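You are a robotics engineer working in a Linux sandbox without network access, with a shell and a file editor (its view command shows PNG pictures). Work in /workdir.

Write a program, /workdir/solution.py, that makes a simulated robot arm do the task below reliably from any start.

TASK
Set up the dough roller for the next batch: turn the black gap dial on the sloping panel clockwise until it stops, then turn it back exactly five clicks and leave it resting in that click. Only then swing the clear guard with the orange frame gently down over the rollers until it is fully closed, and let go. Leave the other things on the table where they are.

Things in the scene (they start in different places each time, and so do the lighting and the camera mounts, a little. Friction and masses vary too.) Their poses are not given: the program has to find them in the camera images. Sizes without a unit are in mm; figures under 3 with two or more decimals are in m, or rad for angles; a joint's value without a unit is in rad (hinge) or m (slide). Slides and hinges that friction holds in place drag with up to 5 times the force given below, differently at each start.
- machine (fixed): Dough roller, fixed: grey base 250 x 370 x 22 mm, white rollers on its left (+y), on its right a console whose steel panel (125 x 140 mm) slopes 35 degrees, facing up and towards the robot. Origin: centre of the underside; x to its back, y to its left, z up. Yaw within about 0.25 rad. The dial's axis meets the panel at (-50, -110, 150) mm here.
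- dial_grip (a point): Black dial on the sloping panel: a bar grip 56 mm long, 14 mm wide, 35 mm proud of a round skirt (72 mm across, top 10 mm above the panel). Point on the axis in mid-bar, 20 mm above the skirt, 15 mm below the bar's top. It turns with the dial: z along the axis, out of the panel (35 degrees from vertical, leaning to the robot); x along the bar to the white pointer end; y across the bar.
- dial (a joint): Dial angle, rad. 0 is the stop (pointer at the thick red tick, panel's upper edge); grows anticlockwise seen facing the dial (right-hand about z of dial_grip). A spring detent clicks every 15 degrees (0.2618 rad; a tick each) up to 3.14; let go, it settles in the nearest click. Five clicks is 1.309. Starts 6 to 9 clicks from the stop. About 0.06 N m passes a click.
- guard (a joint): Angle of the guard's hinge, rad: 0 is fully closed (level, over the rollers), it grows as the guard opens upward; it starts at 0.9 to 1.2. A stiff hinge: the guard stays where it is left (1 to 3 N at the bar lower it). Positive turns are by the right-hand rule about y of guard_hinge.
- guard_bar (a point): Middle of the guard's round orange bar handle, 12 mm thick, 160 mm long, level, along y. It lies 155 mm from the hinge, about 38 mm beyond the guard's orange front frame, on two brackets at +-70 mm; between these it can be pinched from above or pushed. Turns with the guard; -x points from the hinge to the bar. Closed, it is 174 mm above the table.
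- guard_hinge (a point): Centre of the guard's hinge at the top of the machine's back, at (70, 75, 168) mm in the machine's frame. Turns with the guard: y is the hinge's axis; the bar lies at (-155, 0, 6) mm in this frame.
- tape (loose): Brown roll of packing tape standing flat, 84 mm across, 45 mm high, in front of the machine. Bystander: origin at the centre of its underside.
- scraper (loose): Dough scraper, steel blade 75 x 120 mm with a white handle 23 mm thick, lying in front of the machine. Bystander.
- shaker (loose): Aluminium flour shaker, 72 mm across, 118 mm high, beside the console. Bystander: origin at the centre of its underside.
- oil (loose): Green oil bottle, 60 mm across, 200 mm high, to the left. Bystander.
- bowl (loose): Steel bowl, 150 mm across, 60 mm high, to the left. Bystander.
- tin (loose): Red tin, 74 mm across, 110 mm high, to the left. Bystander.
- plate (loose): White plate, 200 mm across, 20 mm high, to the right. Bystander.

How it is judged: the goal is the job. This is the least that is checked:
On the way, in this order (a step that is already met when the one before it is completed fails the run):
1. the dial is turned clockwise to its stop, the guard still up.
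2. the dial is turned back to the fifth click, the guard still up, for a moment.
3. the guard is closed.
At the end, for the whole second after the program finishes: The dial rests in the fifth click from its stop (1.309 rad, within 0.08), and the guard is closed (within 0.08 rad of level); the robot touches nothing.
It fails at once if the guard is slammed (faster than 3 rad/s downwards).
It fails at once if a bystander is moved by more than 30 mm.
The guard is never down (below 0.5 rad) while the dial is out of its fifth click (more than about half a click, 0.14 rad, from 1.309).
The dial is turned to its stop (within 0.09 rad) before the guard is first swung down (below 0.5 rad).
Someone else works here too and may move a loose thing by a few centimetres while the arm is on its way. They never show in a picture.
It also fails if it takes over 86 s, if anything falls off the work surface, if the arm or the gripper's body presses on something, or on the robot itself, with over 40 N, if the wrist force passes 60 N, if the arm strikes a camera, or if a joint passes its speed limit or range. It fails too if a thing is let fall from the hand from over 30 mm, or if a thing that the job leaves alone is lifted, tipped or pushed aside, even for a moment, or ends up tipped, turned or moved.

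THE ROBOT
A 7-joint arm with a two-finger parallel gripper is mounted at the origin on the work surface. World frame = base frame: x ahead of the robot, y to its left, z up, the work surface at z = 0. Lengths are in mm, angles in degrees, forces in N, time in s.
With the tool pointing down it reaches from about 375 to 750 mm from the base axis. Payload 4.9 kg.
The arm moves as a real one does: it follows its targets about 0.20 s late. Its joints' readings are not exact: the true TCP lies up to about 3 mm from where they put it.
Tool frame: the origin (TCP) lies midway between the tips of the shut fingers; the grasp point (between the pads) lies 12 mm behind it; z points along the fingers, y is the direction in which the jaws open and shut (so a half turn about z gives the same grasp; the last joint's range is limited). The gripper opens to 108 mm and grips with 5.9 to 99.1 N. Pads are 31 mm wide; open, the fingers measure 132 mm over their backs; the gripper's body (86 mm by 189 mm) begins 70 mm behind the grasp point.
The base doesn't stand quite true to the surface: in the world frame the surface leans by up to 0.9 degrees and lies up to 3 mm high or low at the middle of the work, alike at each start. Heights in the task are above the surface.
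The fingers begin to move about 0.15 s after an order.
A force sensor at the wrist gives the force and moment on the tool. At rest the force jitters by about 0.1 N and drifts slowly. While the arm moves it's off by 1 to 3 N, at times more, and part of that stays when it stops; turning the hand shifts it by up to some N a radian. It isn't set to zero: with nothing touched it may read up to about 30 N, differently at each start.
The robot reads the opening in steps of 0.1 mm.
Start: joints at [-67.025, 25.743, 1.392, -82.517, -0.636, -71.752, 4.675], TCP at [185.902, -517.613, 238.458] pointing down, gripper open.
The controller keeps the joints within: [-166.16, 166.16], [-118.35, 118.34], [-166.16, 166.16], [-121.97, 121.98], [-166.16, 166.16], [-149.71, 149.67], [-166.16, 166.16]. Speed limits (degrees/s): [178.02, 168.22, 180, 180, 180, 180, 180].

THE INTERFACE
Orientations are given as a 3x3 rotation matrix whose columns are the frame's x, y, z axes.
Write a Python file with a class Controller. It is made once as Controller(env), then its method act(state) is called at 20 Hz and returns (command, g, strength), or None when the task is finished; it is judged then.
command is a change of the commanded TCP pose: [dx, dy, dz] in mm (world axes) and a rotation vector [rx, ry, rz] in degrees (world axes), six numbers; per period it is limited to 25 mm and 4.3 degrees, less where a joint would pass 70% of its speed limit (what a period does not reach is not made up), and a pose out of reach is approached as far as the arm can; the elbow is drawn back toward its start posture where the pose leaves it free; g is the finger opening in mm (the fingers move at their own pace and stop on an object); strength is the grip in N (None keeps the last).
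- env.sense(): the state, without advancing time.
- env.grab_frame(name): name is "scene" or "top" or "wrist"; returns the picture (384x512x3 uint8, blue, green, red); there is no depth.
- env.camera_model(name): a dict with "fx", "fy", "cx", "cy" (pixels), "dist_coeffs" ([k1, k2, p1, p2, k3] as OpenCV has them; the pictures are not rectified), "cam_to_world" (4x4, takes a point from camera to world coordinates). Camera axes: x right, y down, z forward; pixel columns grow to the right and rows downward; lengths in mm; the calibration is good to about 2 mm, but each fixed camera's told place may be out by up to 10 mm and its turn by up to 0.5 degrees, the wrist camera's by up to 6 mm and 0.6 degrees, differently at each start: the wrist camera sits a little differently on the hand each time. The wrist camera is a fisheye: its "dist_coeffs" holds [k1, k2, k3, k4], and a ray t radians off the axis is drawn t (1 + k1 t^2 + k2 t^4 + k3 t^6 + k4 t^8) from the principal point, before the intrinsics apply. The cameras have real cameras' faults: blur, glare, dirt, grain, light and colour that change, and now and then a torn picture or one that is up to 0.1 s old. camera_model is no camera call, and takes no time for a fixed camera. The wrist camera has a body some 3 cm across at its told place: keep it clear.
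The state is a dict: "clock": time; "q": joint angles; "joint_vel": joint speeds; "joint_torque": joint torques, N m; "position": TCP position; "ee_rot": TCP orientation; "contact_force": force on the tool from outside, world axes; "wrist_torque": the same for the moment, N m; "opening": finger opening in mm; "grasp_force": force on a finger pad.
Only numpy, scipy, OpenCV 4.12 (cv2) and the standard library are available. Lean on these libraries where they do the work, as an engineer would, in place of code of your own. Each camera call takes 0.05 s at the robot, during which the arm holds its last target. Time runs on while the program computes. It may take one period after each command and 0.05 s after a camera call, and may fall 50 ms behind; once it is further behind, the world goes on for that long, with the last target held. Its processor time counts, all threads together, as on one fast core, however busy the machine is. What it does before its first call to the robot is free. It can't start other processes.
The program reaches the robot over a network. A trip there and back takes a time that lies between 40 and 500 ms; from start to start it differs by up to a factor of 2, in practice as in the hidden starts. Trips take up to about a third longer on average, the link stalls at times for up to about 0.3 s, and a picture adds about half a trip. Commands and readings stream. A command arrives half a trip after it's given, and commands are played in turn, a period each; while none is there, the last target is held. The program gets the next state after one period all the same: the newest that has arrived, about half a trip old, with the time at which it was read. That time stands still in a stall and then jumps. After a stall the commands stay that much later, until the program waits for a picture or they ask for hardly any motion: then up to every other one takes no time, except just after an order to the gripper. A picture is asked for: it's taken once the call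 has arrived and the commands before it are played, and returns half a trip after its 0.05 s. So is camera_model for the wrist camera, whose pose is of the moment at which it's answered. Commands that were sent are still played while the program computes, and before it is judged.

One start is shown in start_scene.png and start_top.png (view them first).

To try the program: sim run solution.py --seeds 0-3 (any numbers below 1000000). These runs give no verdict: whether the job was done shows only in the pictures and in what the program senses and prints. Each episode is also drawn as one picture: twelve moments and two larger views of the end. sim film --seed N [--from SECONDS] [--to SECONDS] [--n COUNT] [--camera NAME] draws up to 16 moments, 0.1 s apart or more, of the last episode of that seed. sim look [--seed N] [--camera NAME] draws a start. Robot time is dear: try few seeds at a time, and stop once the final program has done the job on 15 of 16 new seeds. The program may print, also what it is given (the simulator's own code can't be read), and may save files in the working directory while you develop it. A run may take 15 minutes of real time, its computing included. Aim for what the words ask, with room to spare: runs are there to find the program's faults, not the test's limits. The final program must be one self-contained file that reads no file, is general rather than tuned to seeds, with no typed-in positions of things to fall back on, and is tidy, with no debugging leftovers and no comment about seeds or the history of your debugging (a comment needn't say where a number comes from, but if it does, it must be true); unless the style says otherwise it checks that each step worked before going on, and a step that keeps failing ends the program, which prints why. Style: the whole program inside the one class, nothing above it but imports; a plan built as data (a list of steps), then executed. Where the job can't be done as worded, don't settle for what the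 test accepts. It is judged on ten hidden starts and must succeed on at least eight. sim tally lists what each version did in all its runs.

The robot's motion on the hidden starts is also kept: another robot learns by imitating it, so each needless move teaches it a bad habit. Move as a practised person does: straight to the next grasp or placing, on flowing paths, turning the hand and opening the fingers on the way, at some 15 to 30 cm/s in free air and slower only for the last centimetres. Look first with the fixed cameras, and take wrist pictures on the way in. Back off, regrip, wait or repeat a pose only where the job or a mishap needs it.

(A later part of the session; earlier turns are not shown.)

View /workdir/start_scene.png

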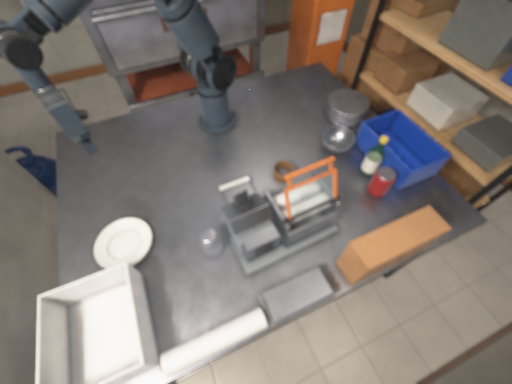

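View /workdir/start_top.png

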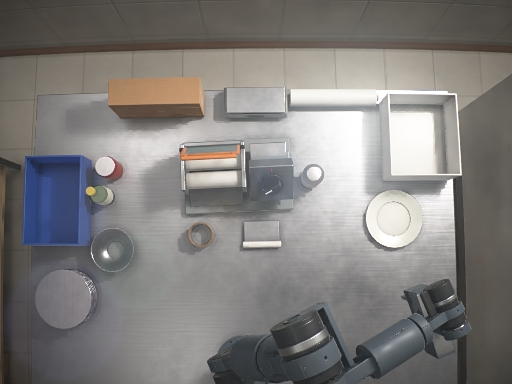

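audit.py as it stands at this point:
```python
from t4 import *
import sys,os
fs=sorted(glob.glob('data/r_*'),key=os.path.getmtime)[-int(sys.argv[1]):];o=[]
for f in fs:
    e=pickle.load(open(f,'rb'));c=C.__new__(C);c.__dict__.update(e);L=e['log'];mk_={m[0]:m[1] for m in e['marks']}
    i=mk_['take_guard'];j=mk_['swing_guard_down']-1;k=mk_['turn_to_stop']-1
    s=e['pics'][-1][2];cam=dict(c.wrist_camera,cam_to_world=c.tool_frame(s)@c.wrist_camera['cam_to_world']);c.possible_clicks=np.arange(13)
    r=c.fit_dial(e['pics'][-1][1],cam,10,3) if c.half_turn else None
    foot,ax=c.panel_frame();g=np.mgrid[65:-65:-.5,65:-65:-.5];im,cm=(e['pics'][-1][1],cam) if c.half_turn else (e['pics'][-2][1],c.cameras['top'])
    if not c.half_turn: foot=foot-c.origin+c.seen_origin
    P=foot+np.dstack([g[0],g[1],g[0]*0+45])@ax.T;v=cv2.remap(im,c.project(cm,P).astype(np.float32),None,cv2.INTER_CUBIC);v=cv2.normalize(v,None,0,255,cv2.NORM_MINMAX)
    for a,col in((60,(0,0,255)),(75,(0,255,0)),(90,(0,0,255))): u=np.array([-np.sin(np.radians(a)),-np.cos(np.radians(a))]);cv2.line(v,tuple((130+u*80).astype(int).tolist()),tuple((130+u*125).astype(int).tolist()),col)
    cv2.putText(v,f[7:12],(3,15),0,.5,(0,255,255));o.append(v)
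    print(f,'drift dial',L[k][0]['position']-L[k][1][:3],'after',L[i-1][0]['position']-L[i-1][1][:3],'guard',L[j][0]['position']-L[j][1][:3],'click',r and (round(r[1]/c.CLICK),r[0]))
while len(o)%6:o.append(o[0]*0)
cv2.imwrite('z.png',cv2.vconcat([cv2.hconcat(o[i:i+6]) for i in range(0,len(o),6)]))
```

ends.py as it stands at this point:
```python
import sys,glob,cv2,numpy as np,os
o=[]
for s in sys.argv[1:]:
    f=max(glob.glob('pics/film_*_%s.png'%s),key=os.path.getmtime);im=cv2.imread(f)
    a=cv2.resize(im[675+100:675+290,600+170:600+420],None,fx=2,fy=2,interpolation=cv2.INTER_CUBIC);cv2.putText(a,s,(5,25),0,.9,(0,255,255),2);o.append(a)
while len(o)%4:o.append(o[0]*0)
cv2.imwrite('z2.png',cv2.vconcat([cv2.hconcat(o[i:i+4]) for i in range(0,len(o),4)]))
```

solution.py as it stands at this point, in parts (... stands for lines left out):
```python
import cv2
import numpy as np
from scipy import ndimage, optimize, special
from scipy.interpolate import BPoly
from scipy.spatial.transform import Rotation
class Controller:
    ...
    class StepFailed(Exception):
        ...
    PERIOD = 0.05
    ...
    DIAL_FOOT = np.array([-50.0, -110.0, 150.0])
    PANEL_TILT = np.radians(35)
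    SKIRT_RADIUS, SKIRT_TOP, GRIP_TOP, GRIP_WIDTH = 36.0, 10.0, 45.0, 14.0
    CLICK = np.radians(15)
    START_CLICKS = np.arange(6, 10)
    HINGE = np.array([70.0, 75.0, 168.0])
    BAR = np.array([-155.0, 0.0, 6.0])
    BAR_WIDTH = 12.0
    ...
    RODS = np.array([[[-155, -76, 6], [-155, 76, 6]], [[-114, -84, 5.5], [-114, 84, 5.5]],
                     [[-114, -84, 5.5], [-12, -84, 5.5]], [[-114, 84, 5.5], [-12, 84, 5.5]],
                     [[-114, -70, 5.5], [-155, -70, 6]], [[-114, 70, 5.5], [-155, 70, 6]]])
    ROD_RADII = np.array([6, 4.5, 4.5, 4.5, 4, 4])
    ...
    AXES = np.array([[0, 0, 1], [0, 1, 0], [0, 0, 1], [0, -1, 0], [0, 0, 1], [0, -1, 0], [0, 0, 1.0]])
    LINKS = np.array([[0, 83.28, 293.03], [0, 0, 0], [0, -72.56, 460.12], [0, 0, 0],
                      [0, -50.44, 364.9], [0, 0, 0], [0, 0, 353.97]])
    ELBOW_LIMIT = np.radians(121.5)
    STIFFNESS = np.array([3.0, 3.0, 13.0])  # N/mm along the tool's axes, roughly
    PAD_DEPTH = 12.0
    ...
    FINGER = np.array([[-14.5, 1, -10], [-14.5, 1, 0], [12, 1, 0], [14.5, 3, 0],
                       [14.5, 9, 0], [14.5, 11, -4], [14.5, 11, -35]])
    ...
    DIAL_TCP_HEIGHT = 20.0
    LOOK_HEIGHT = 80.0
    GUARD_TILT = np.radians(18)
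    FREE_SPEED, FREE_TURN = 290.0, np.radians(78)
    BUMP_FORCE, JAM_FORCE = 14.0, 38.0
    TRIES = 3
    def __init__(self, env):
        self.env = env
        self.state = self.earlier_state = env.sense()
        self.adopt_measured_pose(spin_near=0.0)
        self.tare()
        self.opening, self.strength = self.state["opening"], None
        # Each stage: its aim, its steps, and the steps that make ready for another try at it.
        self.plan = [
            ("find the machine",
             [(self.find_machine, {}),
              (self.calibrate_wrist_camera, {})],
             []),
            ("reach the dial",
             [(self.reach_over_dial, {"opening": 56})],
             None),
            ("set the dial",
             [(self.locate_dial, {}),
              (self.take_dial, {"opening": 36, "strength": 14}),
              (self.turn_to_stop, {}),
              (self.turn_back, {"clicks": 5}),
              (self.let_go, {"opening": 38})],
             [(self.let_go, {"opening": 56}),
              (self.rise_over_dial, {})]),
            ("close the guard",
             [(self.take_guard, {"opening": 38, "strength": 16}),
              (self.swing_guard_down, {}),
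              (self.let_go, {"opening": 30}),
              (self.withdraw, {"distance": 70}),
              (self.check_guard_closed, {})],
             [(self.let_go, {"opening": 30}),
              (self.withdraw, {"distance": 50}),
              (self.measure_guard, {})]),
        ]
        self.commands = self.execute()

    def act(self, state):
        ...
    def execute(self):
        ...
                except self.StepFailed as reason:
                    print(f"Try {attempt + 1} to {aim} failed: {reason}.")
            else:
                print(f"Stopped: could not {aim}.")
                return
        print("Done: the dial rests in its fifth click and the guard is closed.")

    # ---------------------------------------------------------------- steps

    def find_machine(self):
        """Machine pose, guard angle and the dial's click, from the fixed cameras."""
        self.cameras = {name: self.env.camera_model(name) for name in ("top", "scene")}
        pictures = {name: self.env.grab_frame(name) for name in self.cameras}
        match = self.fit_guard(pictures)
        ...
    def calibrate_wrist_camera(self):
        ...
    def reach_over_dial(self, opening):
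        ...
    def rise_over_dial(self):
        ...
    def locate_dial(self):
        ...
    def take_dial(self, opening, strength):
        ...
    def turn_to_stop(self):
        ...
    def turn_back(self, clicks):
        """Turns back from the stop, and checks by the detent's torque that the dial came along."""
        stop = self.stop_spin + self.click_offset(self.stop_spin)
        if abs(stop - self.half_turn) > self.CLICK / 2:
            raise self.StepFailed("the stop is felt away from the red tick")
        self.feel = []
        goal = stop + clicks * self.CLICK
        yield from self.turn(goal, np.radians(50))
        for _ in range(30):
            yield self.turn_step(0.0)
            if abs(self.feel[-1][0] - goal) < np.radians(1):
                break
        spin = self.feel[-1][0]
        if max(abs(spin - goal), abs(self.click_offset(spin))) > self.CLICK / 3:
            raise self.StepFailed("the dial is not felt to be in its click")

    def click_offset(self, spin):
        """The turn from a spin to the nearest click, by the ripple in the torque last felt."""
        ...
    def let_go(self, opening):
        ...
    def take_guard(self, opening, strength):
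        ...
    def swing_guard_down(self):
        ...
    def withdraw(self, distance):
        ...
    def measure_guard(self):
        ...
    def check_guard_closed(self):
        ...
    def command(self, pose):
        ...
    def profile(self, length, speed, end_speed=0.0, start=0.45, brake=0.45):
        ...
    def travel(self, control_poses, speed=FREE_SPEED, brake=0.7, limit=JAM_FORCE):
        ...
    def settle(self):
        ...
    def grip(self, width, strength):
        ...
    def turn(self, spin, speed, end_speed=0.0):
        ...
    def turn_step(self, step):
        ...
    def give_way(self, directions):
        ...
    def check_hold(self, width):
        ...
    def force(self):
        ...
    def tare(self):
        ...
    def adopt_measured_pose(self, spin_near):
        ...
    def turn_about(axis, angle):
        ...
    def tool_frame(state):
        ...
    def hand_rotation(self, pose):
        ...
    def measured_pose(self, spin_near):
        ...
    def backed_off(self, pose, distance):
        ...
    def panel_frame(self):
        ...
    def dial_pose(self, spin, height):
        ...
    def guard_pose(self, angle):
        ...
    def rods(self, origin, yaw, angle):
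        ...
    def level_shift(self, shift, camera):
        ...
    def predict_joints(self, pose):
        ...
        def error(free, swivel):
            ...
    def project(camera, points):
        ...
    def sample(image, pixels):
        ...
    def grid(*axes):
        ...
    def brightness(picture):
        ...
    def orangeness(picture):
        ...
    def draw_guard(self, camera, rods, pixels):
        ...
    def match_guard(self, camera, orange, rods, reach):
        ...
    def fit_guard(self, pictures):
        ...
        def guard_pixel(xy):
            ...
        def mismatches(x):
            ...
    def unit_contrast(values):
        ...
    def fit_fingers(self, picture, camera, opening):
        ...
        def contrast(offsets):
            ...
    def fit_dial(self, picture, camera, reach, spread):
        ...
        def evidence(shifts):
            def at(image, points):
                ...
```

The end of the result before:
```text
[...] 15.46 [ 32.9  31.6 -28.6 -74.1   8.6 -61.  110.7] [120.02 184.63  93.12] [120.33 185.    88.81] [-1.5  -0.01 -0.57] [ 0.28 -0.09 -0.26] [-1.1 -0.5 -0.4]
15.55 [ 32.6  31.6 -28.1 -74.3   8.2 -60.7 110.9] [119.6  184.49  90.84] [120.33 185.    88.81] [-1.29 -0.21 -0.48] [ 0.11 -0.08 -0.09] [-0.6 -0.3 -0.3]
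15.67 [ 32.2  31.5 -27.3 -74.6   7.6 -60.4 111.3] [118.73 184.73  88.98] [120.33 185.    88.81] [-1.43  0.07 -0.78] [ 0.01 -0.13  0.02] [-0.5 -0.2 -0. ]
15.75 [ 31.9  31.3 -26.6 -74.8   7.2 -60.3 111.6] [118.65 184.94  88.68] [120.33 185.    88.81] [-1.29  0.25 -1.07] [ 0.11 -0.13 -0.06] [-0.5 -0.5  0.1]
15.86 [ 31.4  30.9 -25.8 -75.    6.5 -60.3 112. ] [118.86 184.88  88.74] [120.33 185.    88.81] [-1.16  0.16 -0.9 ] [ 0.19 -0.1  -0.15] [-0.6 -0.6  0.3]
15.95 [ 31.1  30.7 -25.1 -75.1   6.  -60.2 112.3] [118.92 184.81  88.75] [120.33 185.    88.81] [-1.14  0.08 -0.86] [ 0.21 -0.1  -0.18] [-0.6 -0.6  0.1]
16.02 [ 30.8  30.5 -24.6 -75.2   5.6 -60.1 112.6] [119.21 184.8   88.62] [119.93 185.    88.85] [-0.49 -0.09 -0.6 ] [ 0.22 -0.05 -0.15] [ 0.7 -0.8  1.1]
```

```bash
cd /workdir; python3 - <<'E'
s=open('solution.py').read()
def rep(a,b):
    global s
    assert s.count(a)==1,a;s=s.replace(a,b)
rep('''            raise self.StepFailed("the dial is not felt to be in its click")
''','''            raise self.StepFailed("the dial is not felt to be in its click")
        # Aiming at where the hand is takes the load off, so that it does not spring aside when it opens.
        self.pose[:3] = self.state["position"]
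''')
rep('''    # ---------------------------------------------------------------- steps''','''    # ---------------------------------------------------------------- steps''')
rep("and the steps that make ready for another try at it.","and the steps that prepare another try (None: one try only).")
open('solution.py','w').write(s)
E
python3 mkdev.py; sed -n 1,345p solution.py; awk 'length>110' solution.py
```

```bash
cd /workdir; sim run dev.py --seeds 11; python3 audit.py 1
```

```text
import cv2
import numpy as np
from scipy import ndimage, optimize, special
from scipy.interpolate import BPoly
from scipy.spatial.transform import Rotation


class Controller:
    """Sets the dough roller's gap dial to its fifth click, then closes the guard.

    Lengths are in mm and angles in rad. A hand pose is the vector
    (x, y, z, heading, tilt, spin): the hand points down, leans back from its
    heading by the tilt, and is spun about its own axis the way the dial counts.
    """

    class StepFailed(Exception):
        """A step did not get its result."""

    PERIOD = 0.05

    # The machine, in its own frame.
    DIAL_FOOT = np.array([-50.0, -110.0, 150.0])
    PANEL_TILT = np.radians(35)
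    SKIRT_RADIUS, SKIRT_TOP, GRIP_TOP, GRIP_WIDTH = 36.0, 10.0, 45.0, 14.0
    CLICK = np.radians(15)
    START_CLICKS = np.arange(6, 10)
    HINGE = np.array([70.0, 75.0, 168.0])
    BAR = np.array([-155.0, 0.0, 6.0])
    BAR_WIDTH = 12.0
    # The guard's orange rods in the hinge's frame (bar, front, sides, brackets) and their radii.
    RODS = np.array([[[-155, -76, 6], [-155, 76, 6]], [[-114, -84, 5.5], [-114, 84, 5.5]],
                     [[-114, -84, 5.5], [-12, -84, 5.5]], [[-114, 84, 5.5], [-12, 84, 5.5]],
                     [[-114, -70, 5.5], [-155, -70, 6]], [[-114, 70, 5.5], [-155, 70, 6]]])
    ROD_RADII = np.array([6, 4.5, 4.5, 4.5, 4, 4])

    # The arm: each joint's axis, and the link that follows it.
    AXES = np.array([[0, 0, 1], [0, 1, 0], [0, 0, 1], [0, -1, 0], [0, 0, 1], [0, -1, 0], [0, 0, 1.0]])
    LINKS = np.array([[0, 83.28, 293.03], [0, 0, 0], [0, -72.56, 460.12], [0, 0, 0],
                      [0, -50.44, 364.9], [0, 0, 0], [0, 0, 353.97]])
    ELBOW_LIMIT = np.radians(121.5)
    STIFFNESS = np.array([3.0, 3.0, 13.0])  # N/mm along the tool's axes, roughly
    PAD_DEPTH = 12.0
    # A finger's outline as the wrist camera sees it: tool x, distance behind the pad, tool z.
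    FINGER = np.array([[-14.5, 1, -10], [-14.5, 1, 0], [12, 1, 0], [14.5, 3, 0],
                       [14.5, 9, 0], [14.5, 11, -4], [14.5, 11, -35]])

    # How the job is done.
    DIAL_TCP_HEIGHT = 20.0
    LOOK_HEIGHT = 80.0
    GUARD_TILT = np.radians(18)
    FREE_SPEED, FREE_TURN = 290.0, np.radians(78)
    BUMP_FORCE, JAM_FORCE = 14.0, 38.0
    TRIES = 3

    def __init__(self, env):
        self.env = env
        self.state = self.earlier_state = env.sense()
        self.adopt_measured_pose(spin_near=0.0)
        self.tare()
        self.opening, self.strength = self.state["opening"], None
        # Each stage: its aim, its steps, and the steps that prepare another try (None: one try only).
        self.plan = [
            ("find the machine",
             [(self.find_machine, {}),
              (self.calibrate_wrist_camera, {})],
             []),
            ("reach the dial",
             [(self.reach_over_dial, {"opening": 56})],
             None),
            ("set the dial",
             [(self.locate_dial, {}),
              (self.take_dial, {"opening": 36, "strength": 14}),
              (self.turn_to_stop, {}),
              (self.turn_back, {"clicks": 5}),
              (self.let_go, {"opening": 38})],
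             [(self.let_go, {"opening": 56}),
              (self.rise_over_dial, {})]),
            ("close the guard",
             [(self.take_guard, {"opening": 38, "strength": 16}),
              (self.swing_guard_down, {}),
              (self.let_go, {"opening": 30}),
              (self.withdraw, {"distance": 70}),
              (self.check_guard_closed, {})],
             [(self.let_go, {"opening": 30}),
              (self.withdraw, {"distance": 50}),
              (self.measure_guard, {})]),
        ]
        self.commands = self.execute()

    def act(self, state):
        if state["clock"] > self.state["clock"]:
            self.earlier_state = self.state
        self.state = state
        return next(self.commands, None)

    def execute(self):
        """Runs the plan. A step that moves yields one command a period."""
        for aim, steps, recovery in self.plan:
            for attempt in range(1 if recovery is None else self.TRIES):
                try:
                    for step, arguments in recovery + steps if attempt else steps:
                        yield from step(**arguments) or ()
                    break
                except self.StepFailed as reason:
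                    print(f"Try {attempt + 1} to {aim} failed: {reason}.")
            else:
                print(f"Stopped: could not {aim}.")
                return
        print("Done: the dial rests in its fifth click and the guard is closed.")

    # ---------------------------------------------------------------- steps

    def find_machine(self):
        """Machine pose, guard angle and the dial's click, from the fixed cameras."""
        self.cameras = {name: self.env.camera_model(name) for name in ("top", "scene")}
        pictures = {name: self.env.grab_frame(name) for name in self.cameras}
        match = self.fit_guard(pictures)
        if max(match) < 0.75 or min(match) < 0.35 or not 0.75 < self.guard_angle < 1.35:
            raise self.StepFailed("the open orange guard is not seen clearly")
        self.possible_clicks = self.START_CLICKS
        top = self.cameras["top"]
        shift, self.dial_angle, _ = self.fit_dial(pictures["top"], top, reach=6, spread=4.5)
        # From above, a guard opened wider looks much like a machine further back: the dial tells which.
        further_back = self.level_shift(shift, top) @ self.turn_about(2, self.yaw)[:, 0]
        self.guard_angle -= further_back / -self.BAR[0]

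    def calibrate_wrist_camera(self):
        """Corrects the camera's place on the hand by where it sees the open fingers."""
        camera = self.env.camera_model("wrist")
        camera["cam_to_world"] = np.linalg.inv(self.tool_frame(self.env.sense())) @ camera["cam_to_world"]
        for _ in range(self.TRIES):
            offset, match = self.fit_fingers(self.env.grab_frame("wrist"), camera, self.state["opening"])
            if match > 0.75:
                camera["cam_to_world"][:3, 3] += offset
                break
        else:
            print("The fingers are not seen clearly: the wrist camera's told place is used.")
        self.wrist_camera = camera

    def reach_over_dial(self, opening):
        """Swings round to the dial, the hand whichever way round leaves the last joint room."""
        joints = self.predict_joints(self.dial_pose(0.0, self.DIAL_TCP_HEIGHT))
        self.half_turn = -np.pi if joints[6] < 0 else 0.0
        self.opening = opening
        goal = self.dial_pose(self.dial_angle + self.half_turn, self.LOOK_HEIGHT)
        middle = (self.pose + goal) / 2
        middle[:2] *= np.linalg.norm(goal[:2]) * 1.12 / np.linalg.norm(middle[:2])
        middle[2] += 40
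        # Where the elbow has to swing aside at the end, braking earlier gives it time.
        yield from self.travel([middle, goal], brake=0.7 + 2.2 * max(0.0, -joints[2]))

    def rise_over_dial(self):
        """Lifts off the dial to look again, from another side in case glare spoilt the view."""
        spin = self.pose[5]
        aside = np.copysign(np.radians(40), self.half_turn + np.pi / 2 - spin)
        clear = self.dial_pose(spin, self.LOOK_HEIGHT)
        yield from self.travel([clear, clear, self.dial_pose(spin + aside, self.LOOK_HEIGHT)],
                               speed=120, limit=np.inf)

    def locate_dial(self):
        """Corrects the machine's place by the wrist camera's view of the dial."""
        yield from self.settle()
        picture = self.env.grab_frame("wrist")
        self.state = self.env.sense()
        self.adopt_measured_pose(self.pose[5])
        mount = self.wrist_camera["cam_to_world"]
        camera = dict(self.wrist_camera, cam_to_world=self.tool_frame(self.state) @ mount)
        shift, angle, match = self.fit_dial(picture, camera, reach=24, spread=2.2)
        if match < 0.55:
            raise self.StepFailed("the wrist camera does not see the dial")
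        self.origin = self.origin + self.level_shift(shift, camera)
        self.dial_angle = angle

    def take_dial(self, opening, strength):
        self.opening = opening
        self.tare()
        self.possible_clicks = np.arange(self.START_CLICKS[-1] + 1)
        spin = self.dial_angle + self.half_turn
        above = self.dial_pose(spin, self.GRIP_TOP + 10)
        goal = self.dial_pose(spin, self.DIAL_TCP_HEIGHT)
        yield from self.travel([above, above, goal], speed=110, limit=self.BUMP_FORCE)
        yield from self.grip(self.GRIP_WIDTH, strength)

    def turn_to_stop(self):
        """Turns briskly to near the red tick, then slowly on until the stop is felt."""
        self.feel = []
        slow, slow_from = np.radians(12), self.half_turn + np.radians(7)
        if self.pose[5] > slow_from:
            yield from self.turn(slow_from, np.radians(65), end_speed=slow)
        while self.pose[5] > self.half_turn - np.radians(14):
            yield self.turn_step(-slow * self.PERIOD)
            spin, torque = np.array(self.feel).T
            just_before = torque[spin < spin[-1] + self.CLICK]
            if spin[-1] < slow_from and torque[-1] - np.median(just_before) > 0.16:
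                self.stop_spin = spin[-1]
                return
        raise self.StepFailed("no stop is felt at the red tick")

    def turn_back(self, clicks):
        """Turns back from the stop, and checks by the detent's torque that the dial came along."""
        stop = self.stop_spin + self.click_offset(self.stop_spin)
        if abs(stop - self.half_turn) > self.CLICK / 2:
            raise self.StepFailed("the stop is felt away from the red tick")
        self.feel = []
        goal = stop + clicks * self.CLICK
        yield from self.turn(goal, np.radians(50))
        for _ in range(30):
            yield self.turn_step(0.0)
            if abs(self.feel[-1][0] - goal) < np.radians(1):
                break
        spin = self.feel[-1][0]
        if max(abs(spin - goal), abs(self.click_offset(spin))) > self.CLICK / 3:
            raise self.StepFailed("the dial is not felt to be in its click")
        # Aiming at where the hand is takes the load off, so that it does not spring aside when it opens.
        self.pose[:3] = self.state["position"]

    def click_offset(self, spin):
        """The turn from a spin to the nearest click, by the ripple in the torque last felt."""
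        spins, torque = np.array(self.feel).T
        free = spins > self.stop_spin + self.CLICK / 3
        spins, torque = spins[free] - spin, torque[free]
        if len(spins) < 12:
            return 0.0
        phase = 2 * np.pi * spins / self.CLICK
        terms = np.c_[-np.sin(phase), np.cos(phase), np.vander(spins, 4)]
        weights = np.sqrt(np.abs(np.gradient(spins)))
        along, across = np.linalg.lstsq(terms * weights[:, None], torque * weights, rcond=None)[0][:2]
        return np.arctan2(across, along) * self.CLICK / (2 * np.pi)

    def let_go(self, opening):
        self.opening = opening
        for _ in range(40):
            yield self.command(self.pose)
            if self.state["opening"] > self.GRIP_WIDTH + 4:
                return
        raise self.StepFailed("the fingers do not open")

    def take_guard(self, opening, strength):
        """One arch from where the hand is to astride the guard's bar, then pinches it."""
        self.opening = opening
        self.tare()
        goal = self.guard_pose(self.guard_angle)
        rise = np.array([self.backed_off(self.pose, 70), self.backed_off(self.pose, 140)])
        rise[:, 4] += (goal[4] - self.pose[4]) * np.array([0.3, 0.7])
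        arch = [*rise, self.backed_off(goal, 110), self.backed_off(goal, 60), goal]
        yield from self.travel(arch, speed=250, brake=1.0, limit=self.BUMP_FORCE)
        self.tare()
        yield from self.grip(self.BAR_WIDTH, strength)

    def swing_guard_down(self):
        """Carries the bar round the hinge, slowly at the end, until the guard is felt to seat."""
        offset = self.pose - self.guard_pose(self.guard_angle)
        slow, slow_from = 0.12, min(0.025, self.guard_angle - 0.04)
        brisk = self.guard_angle - self.profile(self.guard_angle - slow_from, 0.7, end_speed=slow)
        drags, free_drag = [], None
        for angle in np.r_[brisk, np.arange(slow_from, -0.17, -slow * self.PERIOD)[1:]]:
            radial, _, upward = (self.turn_about(2, self.yaw) @ self.turn_about(1, angle)).T
            offset[:3] += self.give_way(radial[None])
            yield self.command(self.guard_pose(angle) + offset)
            self.check_hold(self.BAR_WIDTH)
            drags.append(self.force() @ upward)
            if angle < slow_from and free_drag is None:
                # A pinch just firm enough for the hinge slips on the seated guard instead of pressing it.
                free_drag = max(0.0, np.median(drags[-6:]))
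                self.strength = 5 + 0.7 * free_drag
            if free_drag is not None and drags[-1] > free_drag + 4:
                return

    def withdraw(self, distance):
        yield from self.travel([self.backed_off(self.pose, distance)], speed=170, limit=np.inf)

    def measure_guard(self):
        """The guard's angle as the scene camera, which the hand does not hide it from, sees it."""
        orange = self.orangeness(self.env.grab_frame("scene"))
        angles = np.arange(-0.1, 1.3, 0.01)
        rods = np.array([self.rods(self.seen_origin, self.yaw, angle) for angle in angles])
        points = np.linspace(rods[:, :, 0], rods[:, :, 1], 12)
        scores = self.sample(orange, self.project(self.cameras["scene"], points)).mean((0, 2))
        self.guard_angle = angles[np.argmax(scores)]

    def check_guard_closed(self):
        for _ in range(self.TRIES):
            self.measure_guard()
            if self.guard_angle < 0.07:
                return
        raise self.StepFailed(f"the guard is seen {self.guard_angle:.2f} rad open")

    # --------------------------------------------------------------- motion

    def command(self, pose):
        """The command that takes the hand's target to a pose."""
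        rotation = self.hand_rotation(pose)
        turn = Rotation.from_matrix(rotation @ self.rotation.T).as_rotvec(degrees=True)
        change = np.r_[pose[:3] - self.position, turn]
        self.pose, self.position, self.rotation = pose.copy(), pose[:3].copy(), rotation
        return change, self.opening, self.strength

    def profile(self, length, speed, end_speed=0.0, start=0.45, brake=0.45):
        """Distance covered by the end of each period, on a smooth run from rest."""
        shrink = min(1.0, np.sqrt(2 * (length + 1e-6) / speed / (start + brake)))
        speed, start, brake = speed * shrink, start * shrink, brake * shrink
        duration = (length - end_speed * brake / 2) / speed + (start + brake) / 2
        t = np.arange(0.5, max(duration / self.PERIOD, 1)) * self.PERIOD
        rise, fall = np.sin(np.clip([t / start, (duration - t) / brake], 0.01, 1) * np.pi / 2) ** 2
        covered = np.cumsum(rise * (end_speed + (speed - end_speed) * fall))
        return covered * length / covered[-1]

    def travel(self, control_poses, speed=FREE_SPEED, brake=0.7, limit=JAM_FORCE):
        """Follows the Bezier curve from the present pose to the last control pose."""
        path = BPoly(np.array([self.pose, *control_poses])[:, None], [0, 1])(np.linspace(0, 1, 120))
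        turns = Rotation.from_matrix([self.hand_rotation(pose) for pose in path])
        times = np.maximum(np.linalg.norm(np.diff(path[:, :3], axis=0), axis=1) / speed,
                           (turns[1:] * turns[:-1].inv()).magnitude() / self.FREE_TURN)
        times = np.r_[0, np.cumsum(times + 1e-6)]
        for t in self.profile(times[-1], 1.0, start=0.55, brake=brake):
            yield self.command(np.array([np.interp(t, times, column) for column in path.T]))
            if np.linalg.norm(self.force()) > limit:
                raise self.StepFailed("the hand has run into something")

    def settle(self):
        """Waits until the hand is all but still, as it will be by the time a picture is taken."""
        for _ in range(40):
            yield self.command(self.pose)
            now, before = self.state, self.earlier_state
            moved = np.linalg.norm(now["position"] - before["position"])
            turned = Rotation.from_matrix(now["ee_rot"] @ before["ee_rot"].T).magnitude()
            if moved + 200 * turned <= 40 * (now["clock"] - before["clock"]):
                return
        raise self.StepFailed("the arm does not come to rest")

    def grip(self, width, strength):
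        """Closes on a bar, giving way sideways so that it ends up midway between the fingers."""
        self.opening, self.strength = 0.0, strength
        for _ in range(50):
            pose = self.pose.copy()
            pose[:3] += self.give_way(self.rotation.T[1:2])
            yield self.command(pose)
            if self.state["opening"] < width + 2 and self.state["grasp_force"] > strength / 2:
                break
        self.check_hold(width)

    def turn(self, spin, speed, end_speed=0.0):
        way = spin - self.pose[5]
        for step in np.diff(self.profile(abs(way), speed, end_speed), prepend=0):
            yield self.turn_step(np.sign(way) * step)
        return self.turn_about(2, heading) @ self.turn_about(1, -tilt) @ self.turn_about(2, spin) * [1, -1, -1]
        x = optimize.least_squares(lambda x: np.r_[30 * np.concatenate(mismatches(x)), x[4:] / [3, 3, 2.2, 2.2]],
```

```text
seed 11: ran (22.86 s, 0.21 s of it while the program computed)
  peaks (forces smoothed over 0.04 s; joint_speed as a share of its limit): {'wrist_N': 28.47, 'joint_speed': 0.49}
  printed:
    guard [608.  15.   0.] -0.238 1.028 [0.97 0.94]
    dial [ 1.6 -1.2] 9 0.96
    fingers [ 5.3 -2.3 -0.8] 1.0
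    dial [12.  -1.6] 9 0.96
    click at 0.7 offs 0.8
    click at 75.9 offs 0.4
    seat: TCP z over nominal -4.7 strength 9.4
    guard seen 0.02
    Done: the dial rests in its fifth click and the guard is closed.
    half -3.1 q7 5.0 141.0 q4 -121.7 q3 -52.0 data/r_40315_18632.pkl
seed 11 drawn, picture: /workdir/pics/film_51_11.png
1 run
data/r_40315_18632.pkl drift dial [-0.17  0.46 -0.11] after [-1.19  0.23 -1.22] guard [-1.14  0.13 -0.89] click (5, array([0.4, 3.6]))
```

```bash
cd /workdir; python3 - <<'E'
s=open('solution.py').read()
def rep(a,b):
    global s
    assert s.count(a)==1,a;s=s.replace(a,b)
rep('''        return self.turn_about(2, heading) @ self.turn_about(1, -tilt) @ self.turn_about(2, spin) * [1, -1, -1]
''','''        upright = self.turn_about(2, heading) @ self.turn_about(1, -tilt) @ self.turn_about(2, spin)
        return upright * [1, -1, -1]
''')
rep('''        x = optimize.least_squares(lambda x: np.r_[30 * np.concatenate(mismatches(x)), x[4:] / [3, 3, 2.2, 2.2]],
                                   np.r_[xy, guesses[best], shifts.ravel()],
''','''        def residuals(x):
            return np.r_[30 * np.concatenate(mismatches(x)), x[4:] / [3, 3, 2.2, 2.2]]

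        x = optimize.least_squares(residuals, np.r_[xy, guesses[best], shifts.ravel()],
''')
open('solution.py','w').write(s)
E
cat > ends.py <<'E'
import sys,glob,cv2,numpy as np,os
o=[]
for s in sys.argv[1:]:
    f=max(glob.glob('pics/film_*_%s.png'%s),key=os.path.getmtime);im=cv2.imread(f)
    a=cv2.resize(im[675+110:675+270,600+185:600+385],(500,400),interpolation=cv2.INTER_CUBIC);cv2.putText(a,s,(5,25),0,.9,(0,255,255),2)
    b=cv2.resize(im[675+105:675+205,222:347],(500,400),interpolation=cv2.INTER_CUBIC);o.append(cv2.vconcat([a,(255*(b/255)**.7).astype(np.uint8)]))
while len(o)%4:o.append(o[0]*0)
cv2.imwrite('z2.png',cv2.vconcat([cv2.hconcat(o[i:i+4]) for i in range(0,len(o),4)]))
E
sim run solution.py --seeds 100-107 | grep -v "drawn\|printed"; python3 ends.py $(seq 100 107)
```

View /workdir/z2.png

```text
seed 100: ran (21.09 s, 0.07 s of it while the program computed)
  peaks (forces smoothed over 0.04 s; joint_speed as a share of its limit): {'wrist_N': 16.27, 'joint_speed': 0.35}
    Done: the dial rests in its fifth click and the guard is closed.
seed 101: ran (22.97 s, 0.12 s of it while the program computed)
  peaks (forces smoothed over 0.04 s; joint_speed as a share of its limit): {'wrist_N': 15.79, 'joint_speed': 0.31}
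    Done: the dial rests in its fifth click and the guard is closed.
seed 102: ran (20.9 s, 0.07 s of it while the program computed)
  peaks (forces smoothed over 0.04 s; joint_speed as a share of its limit): {'wrist_N': 16.23, 'joint_speed': 0.38}
    Done: the dial rests in its fifth click and the guard is closed.
seed 103: ran (22.77 s, 0.07 s of it while the program computed)
  peaks (forces smoothed over 0.04 s; joint_speed as a share of its limit): {'wrist_N': 17.05, 'joint_speed': 0.3}
    Done: the dial rests in its fifth click and the guard is closed.
seed 104: ran (20.47 s, 0.12 s of it while the program computed)
  peaks (forces smoothed over 0.04 s; joint_speed as a share of its limit): {'wrist_N': 16.17, 'joint_speed': 0.36}
    Done: the dial rests in its fifth click and the guard is closed.
seed 105: ran (22.48 s, 0.06 s of it while the program computed)
  peaks (forces smoothed over 0.04 s; joint_speed as a share of its limit): {'wrist_N': 17.05, 'joint_speed': 0.29}
    Done: the dial rests in its fifth click and the guard is closed.
seed 106: ran (21.17 s, 0.09 s of it while the program computed)
  peaks (forces smoothed over 0.04 s; joint_speed as a share of its limit): {'wrist_N': 18.41, 'joint_speed': 0.31}
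    Done: the dial rests in its fifth click and the guard is closed.
seed 107: ran (21.52 s, 0.07 s of it while the program computed)
  peaks (forces smoothed over 0.04 s; joint_speed as a share of its limit): {'wrist_N': 19.1, 'joint_speed': 0.33}
    Done: the dial rests in its fifth click and the guard is closed.
8 run
```

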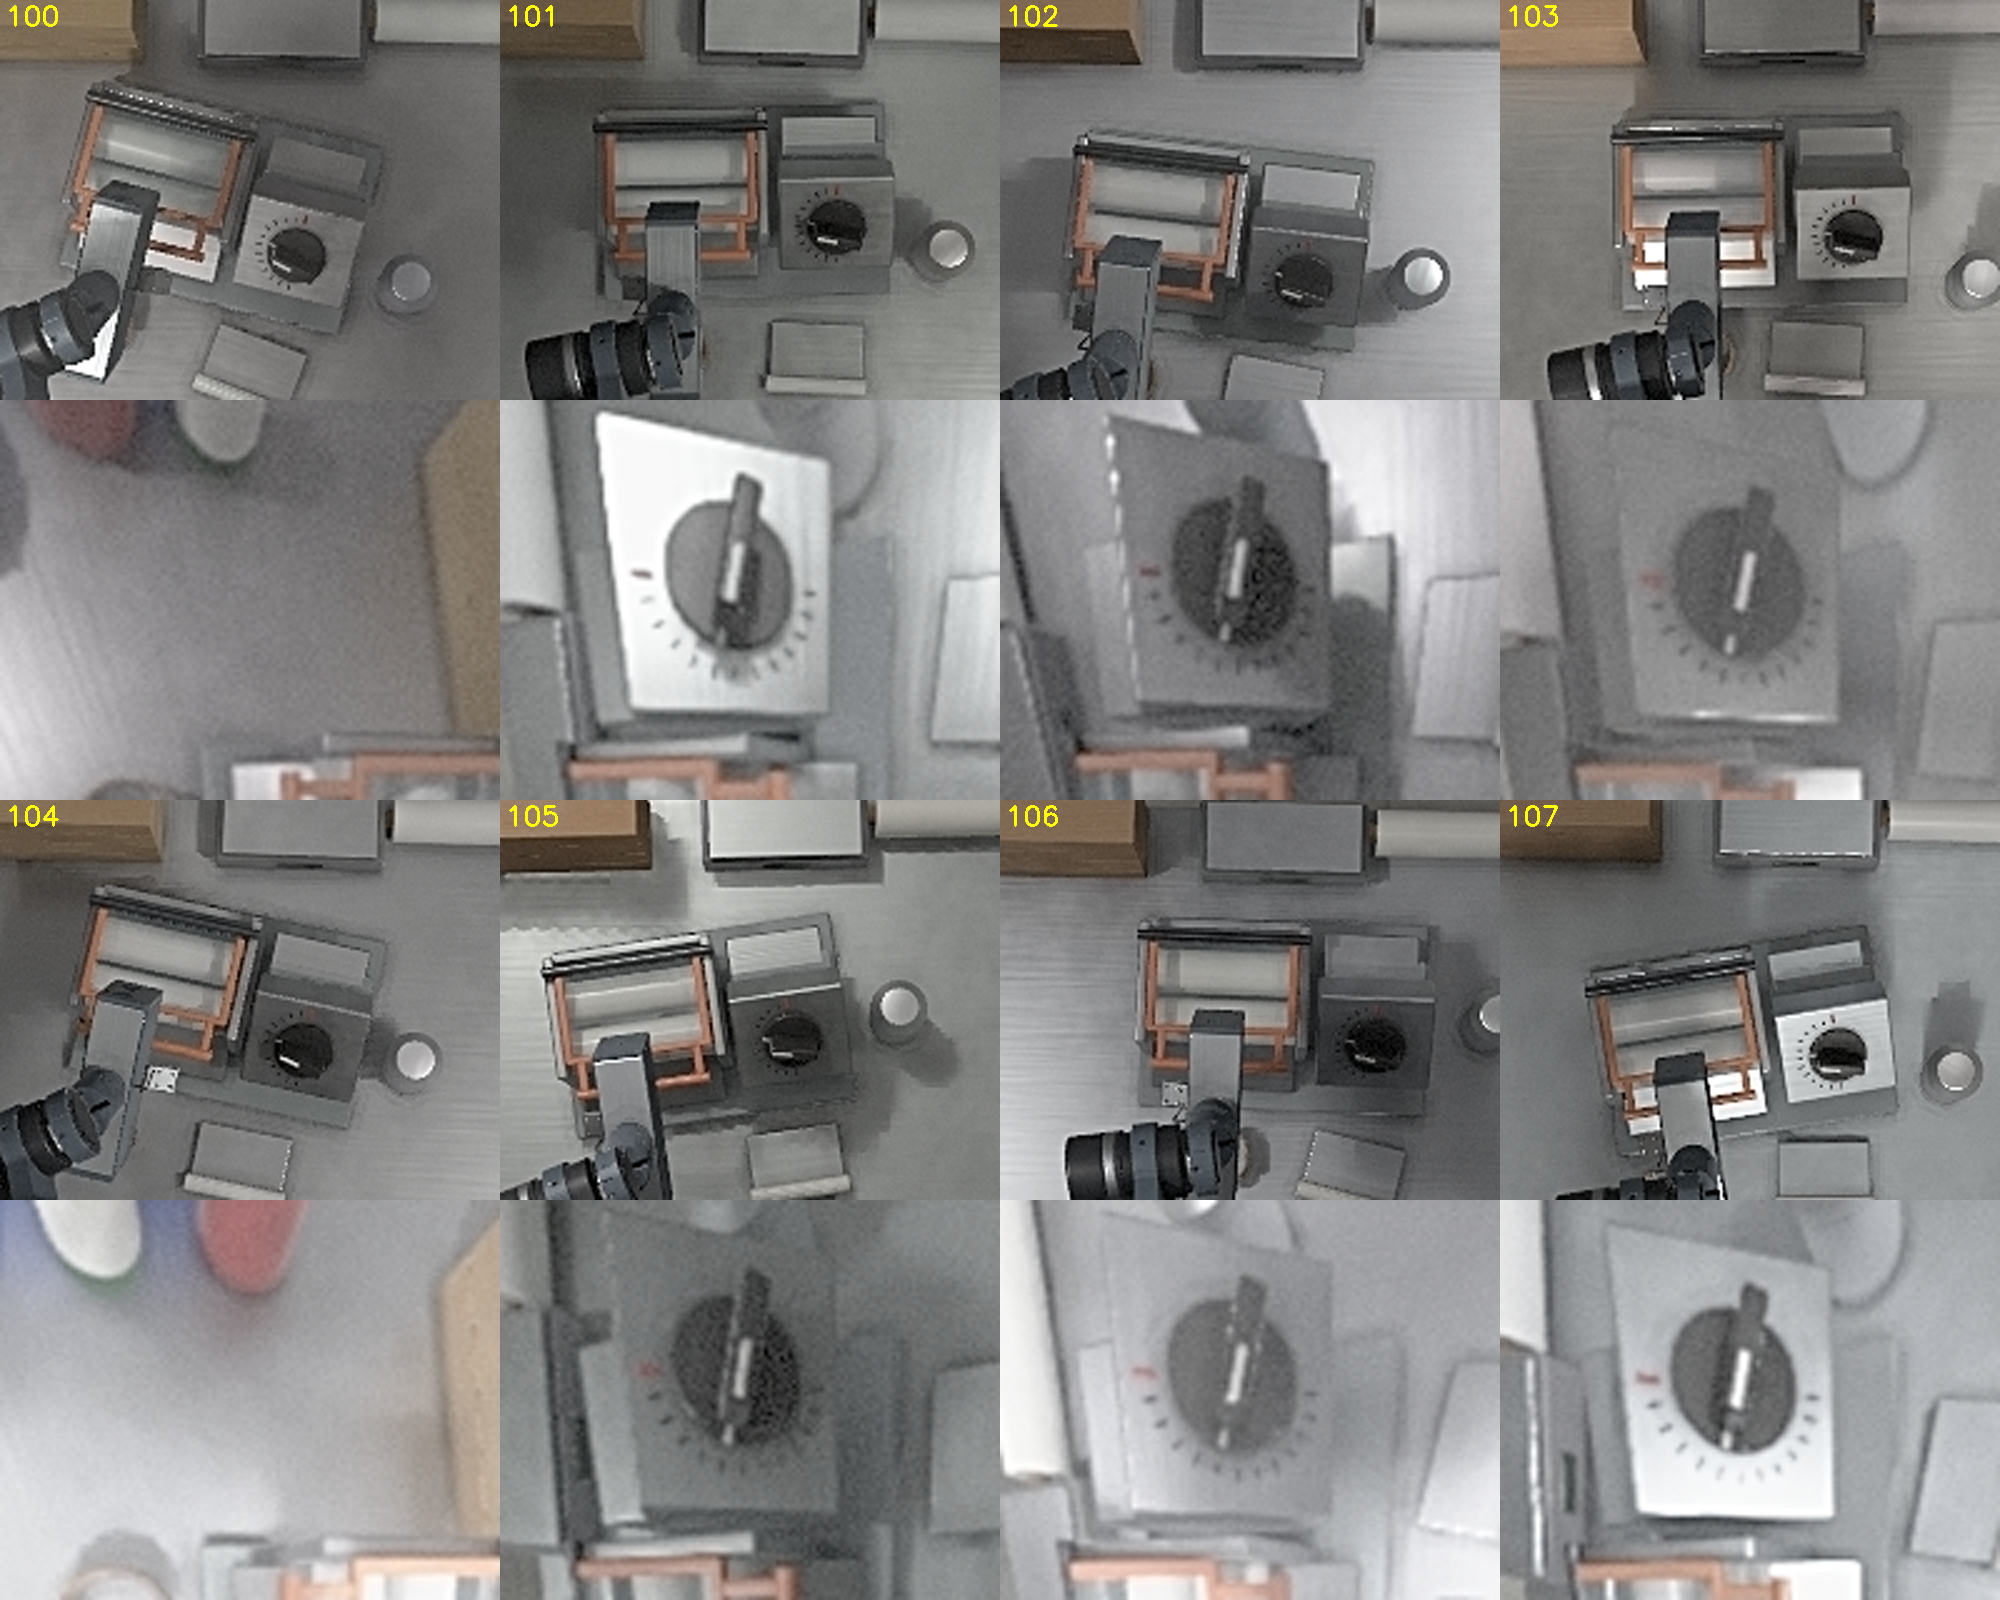

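```bash
cd /workdir; sim run solution.py --seeds 108-115 | grep -v "drawn\|printed"; python3 ends.py $(seq 108 115); sim tally solution.py
```

View /workdir/z2.png

```text
seed 108: ran (20.42 s, 0.07 s of it while the program computed)
  peaks (forces smoothed over 0.04 s; joint_speed as a share of its limit): {'wrist_N': 15.42, 'joint_speed': 0.39}
    Done: the dial rests in its fifth click and the guard is closed.
seed 109: ran (21.93 s, 0.06 s of it while the program computed)
  peaks (forces smoothed over 0.04 s; joint_speed as a share of its limit): {'wrist_N': 22.8, 'joint_speed': 0.31}
    Done: the dial rests in its fifth click and the guard is closed.
seed 110: ran (20.98 s, 0.08 s of it while the program computed)
  peaks (forces smoothed over 0.04 s; joint_speed as a share of its limit): {'wrist_N': 18.98, 'joint_speed': 0.31}
    Done: the dial rests in its fifth click and the guard is closed.
seed 111: ran (21.74 s, 0.09 s of it while the program computed)
  peaks (forces smoothed over 0.04 s; joint_speed as a share of its limit): {'wrist_N': 15.57, 'joint_speed': 0.31}
    Done: the dial rests in its fifth click and the guard is closed.
seed 112: ran (20.82 s, 0.07 s of it while the program computed)
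  peaks (forces smoothed over 0.04 s; joint_speed as a share of its limit): {'wrist_N': 15.86, 'joint_speed': 0.49}
    Done: the dial rests in its fifth click and the guard is closed.
seed 113: ran (22.29 s, 0.07 s of it while the program computed)
  peaks (forces smoothed over 0.04 s; joint_speed as a share of its limit): {'wrist_N': 18.42, 'joint_speed': 0.32}
    Done: the dial rests in its fifth click and the guard is closed.
seed 114: ran (21.28 s, 0.06 s of it while the program computed)
  peaks (forces smoothed over 0.04 s; joint_speed as a share of its limit): {'wrist_N': 17.36, 'joint_speed': 0.32}
    Done: the dial rests in its fifth click and the guard is closed.
seed 115: ran (20.87 s, 0.07 s of it while the program computed)
  peaks (forces smoothed over 0.04 s; joint_speed as a share of its limit): {'wrist_N': 15.08, 'joint_speed': 0.32}
    Done: the dial rests in its fifth click and the guard is closed.
8 run
version 1, probe0.py: 8 runs, on seeds 0-7; peak wrist force 0 N, highest fall 0 mm, largest shift of a thing to be left alone 0 mm
version 2, probe1.py: 4 runs, on seeds 0-3; peak wrist force 1 N, highest fall 0 mm, largest shift of a thing to be left alone 0 mm
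version 3, probe0.py: 20 runs, on seeds 8-27; peak wrist force 0 N, highest fall 0 mm, largest shift of a thing to be left alone 0 mm
version 4, dev.py: 2 runs, on seeds 0-1; peak wrist force 46 N, highest fall 0 mm, largest shift of a thing to be left alone 0 mm
version 5, dev.py: 4 runs, on seeds 0-3; peak wrist force 19 N, highest fall 0 mm, largest shift of a thing to be left alone 0 mm
version 6, dev.py: 6 runs, on seeds 11,13,16,18,21,24; peak wrist force 19 N, highest fall 0 mm, largest shift of a thing to be left alone 0 mm
version 7, dev.py: 4 runs, on seeds 0,10-11,21; peak wrist force 31 N, highest fall 0 mm, largest shift of a thing to be left alone 0 mm
version 8, fault.py: 1 runs, on seeds 11; peak wrist force 28 N, highest fall 0 mm, largest shift of a thing to be left alone 0 mm
version 9, dev.py: 1 runs, on seeds 11; peak wrist force 30 N, highest fall 0 mm, largest shift of a thing to be left alone 0 mm
version 10, dev.py: 1 runs, on seeds 11; peak wrist force 28 N, highest fall 0 mm, largest shift of a thing to be left alone 0 mm
version 11, solution.py as it stands: 16 runs, on seeds 100-115; peak wrist force 23 N, highest fall 0 mm, largest shift of a thing to be left alone 0 mm
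```

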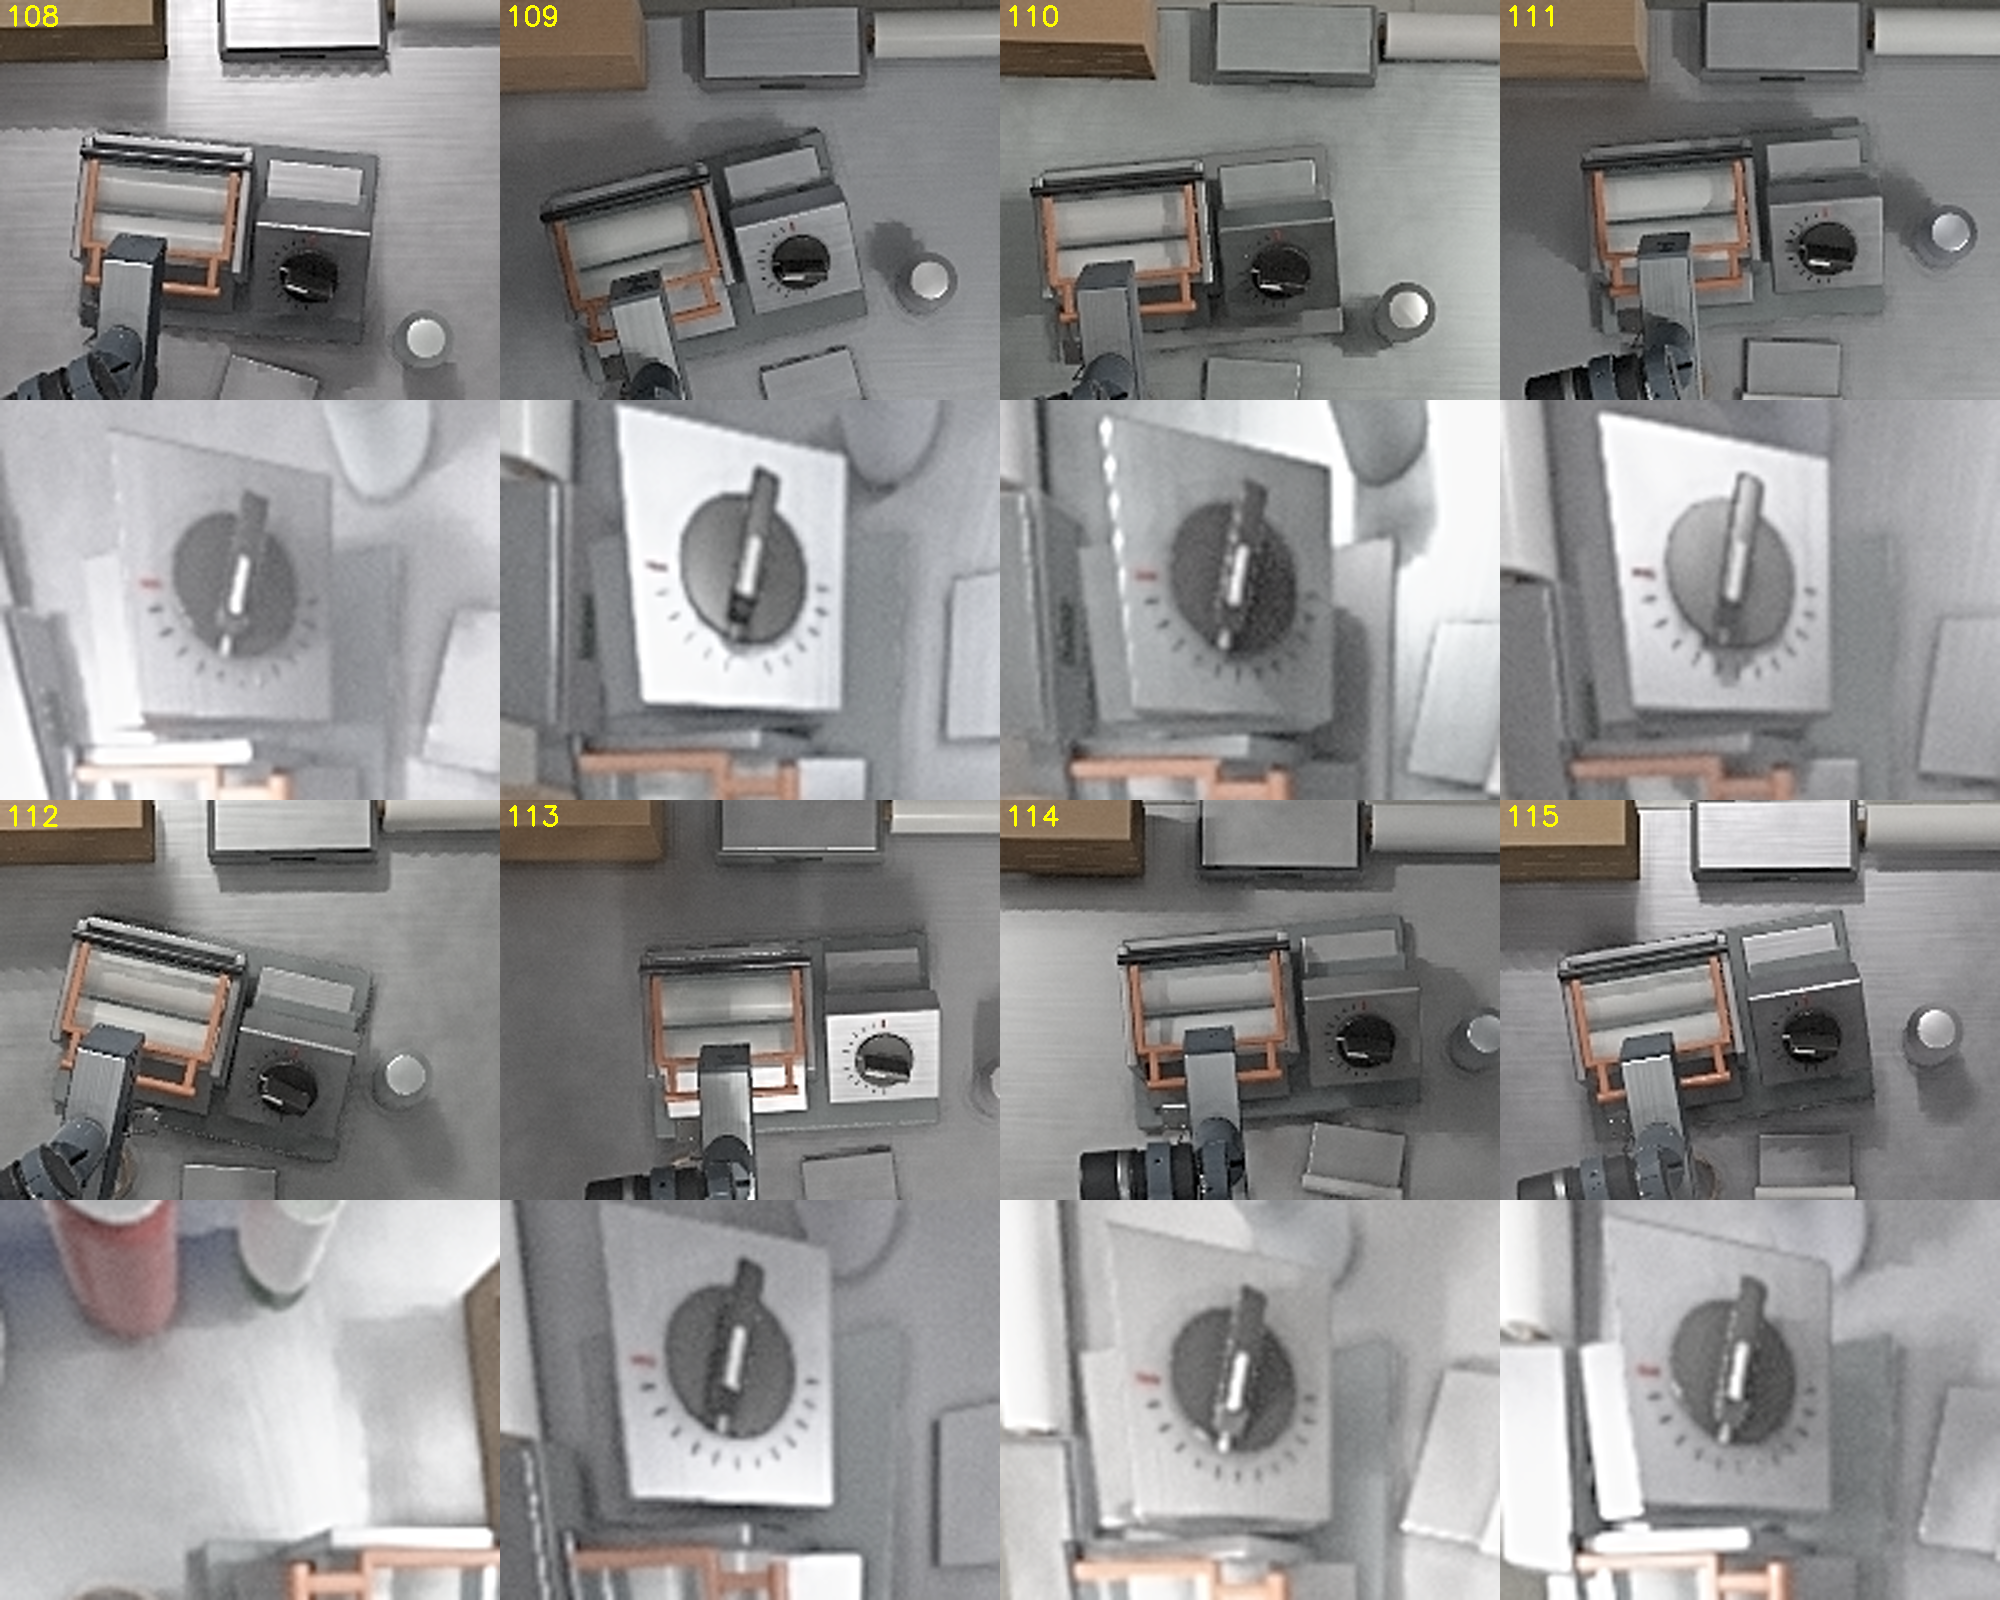

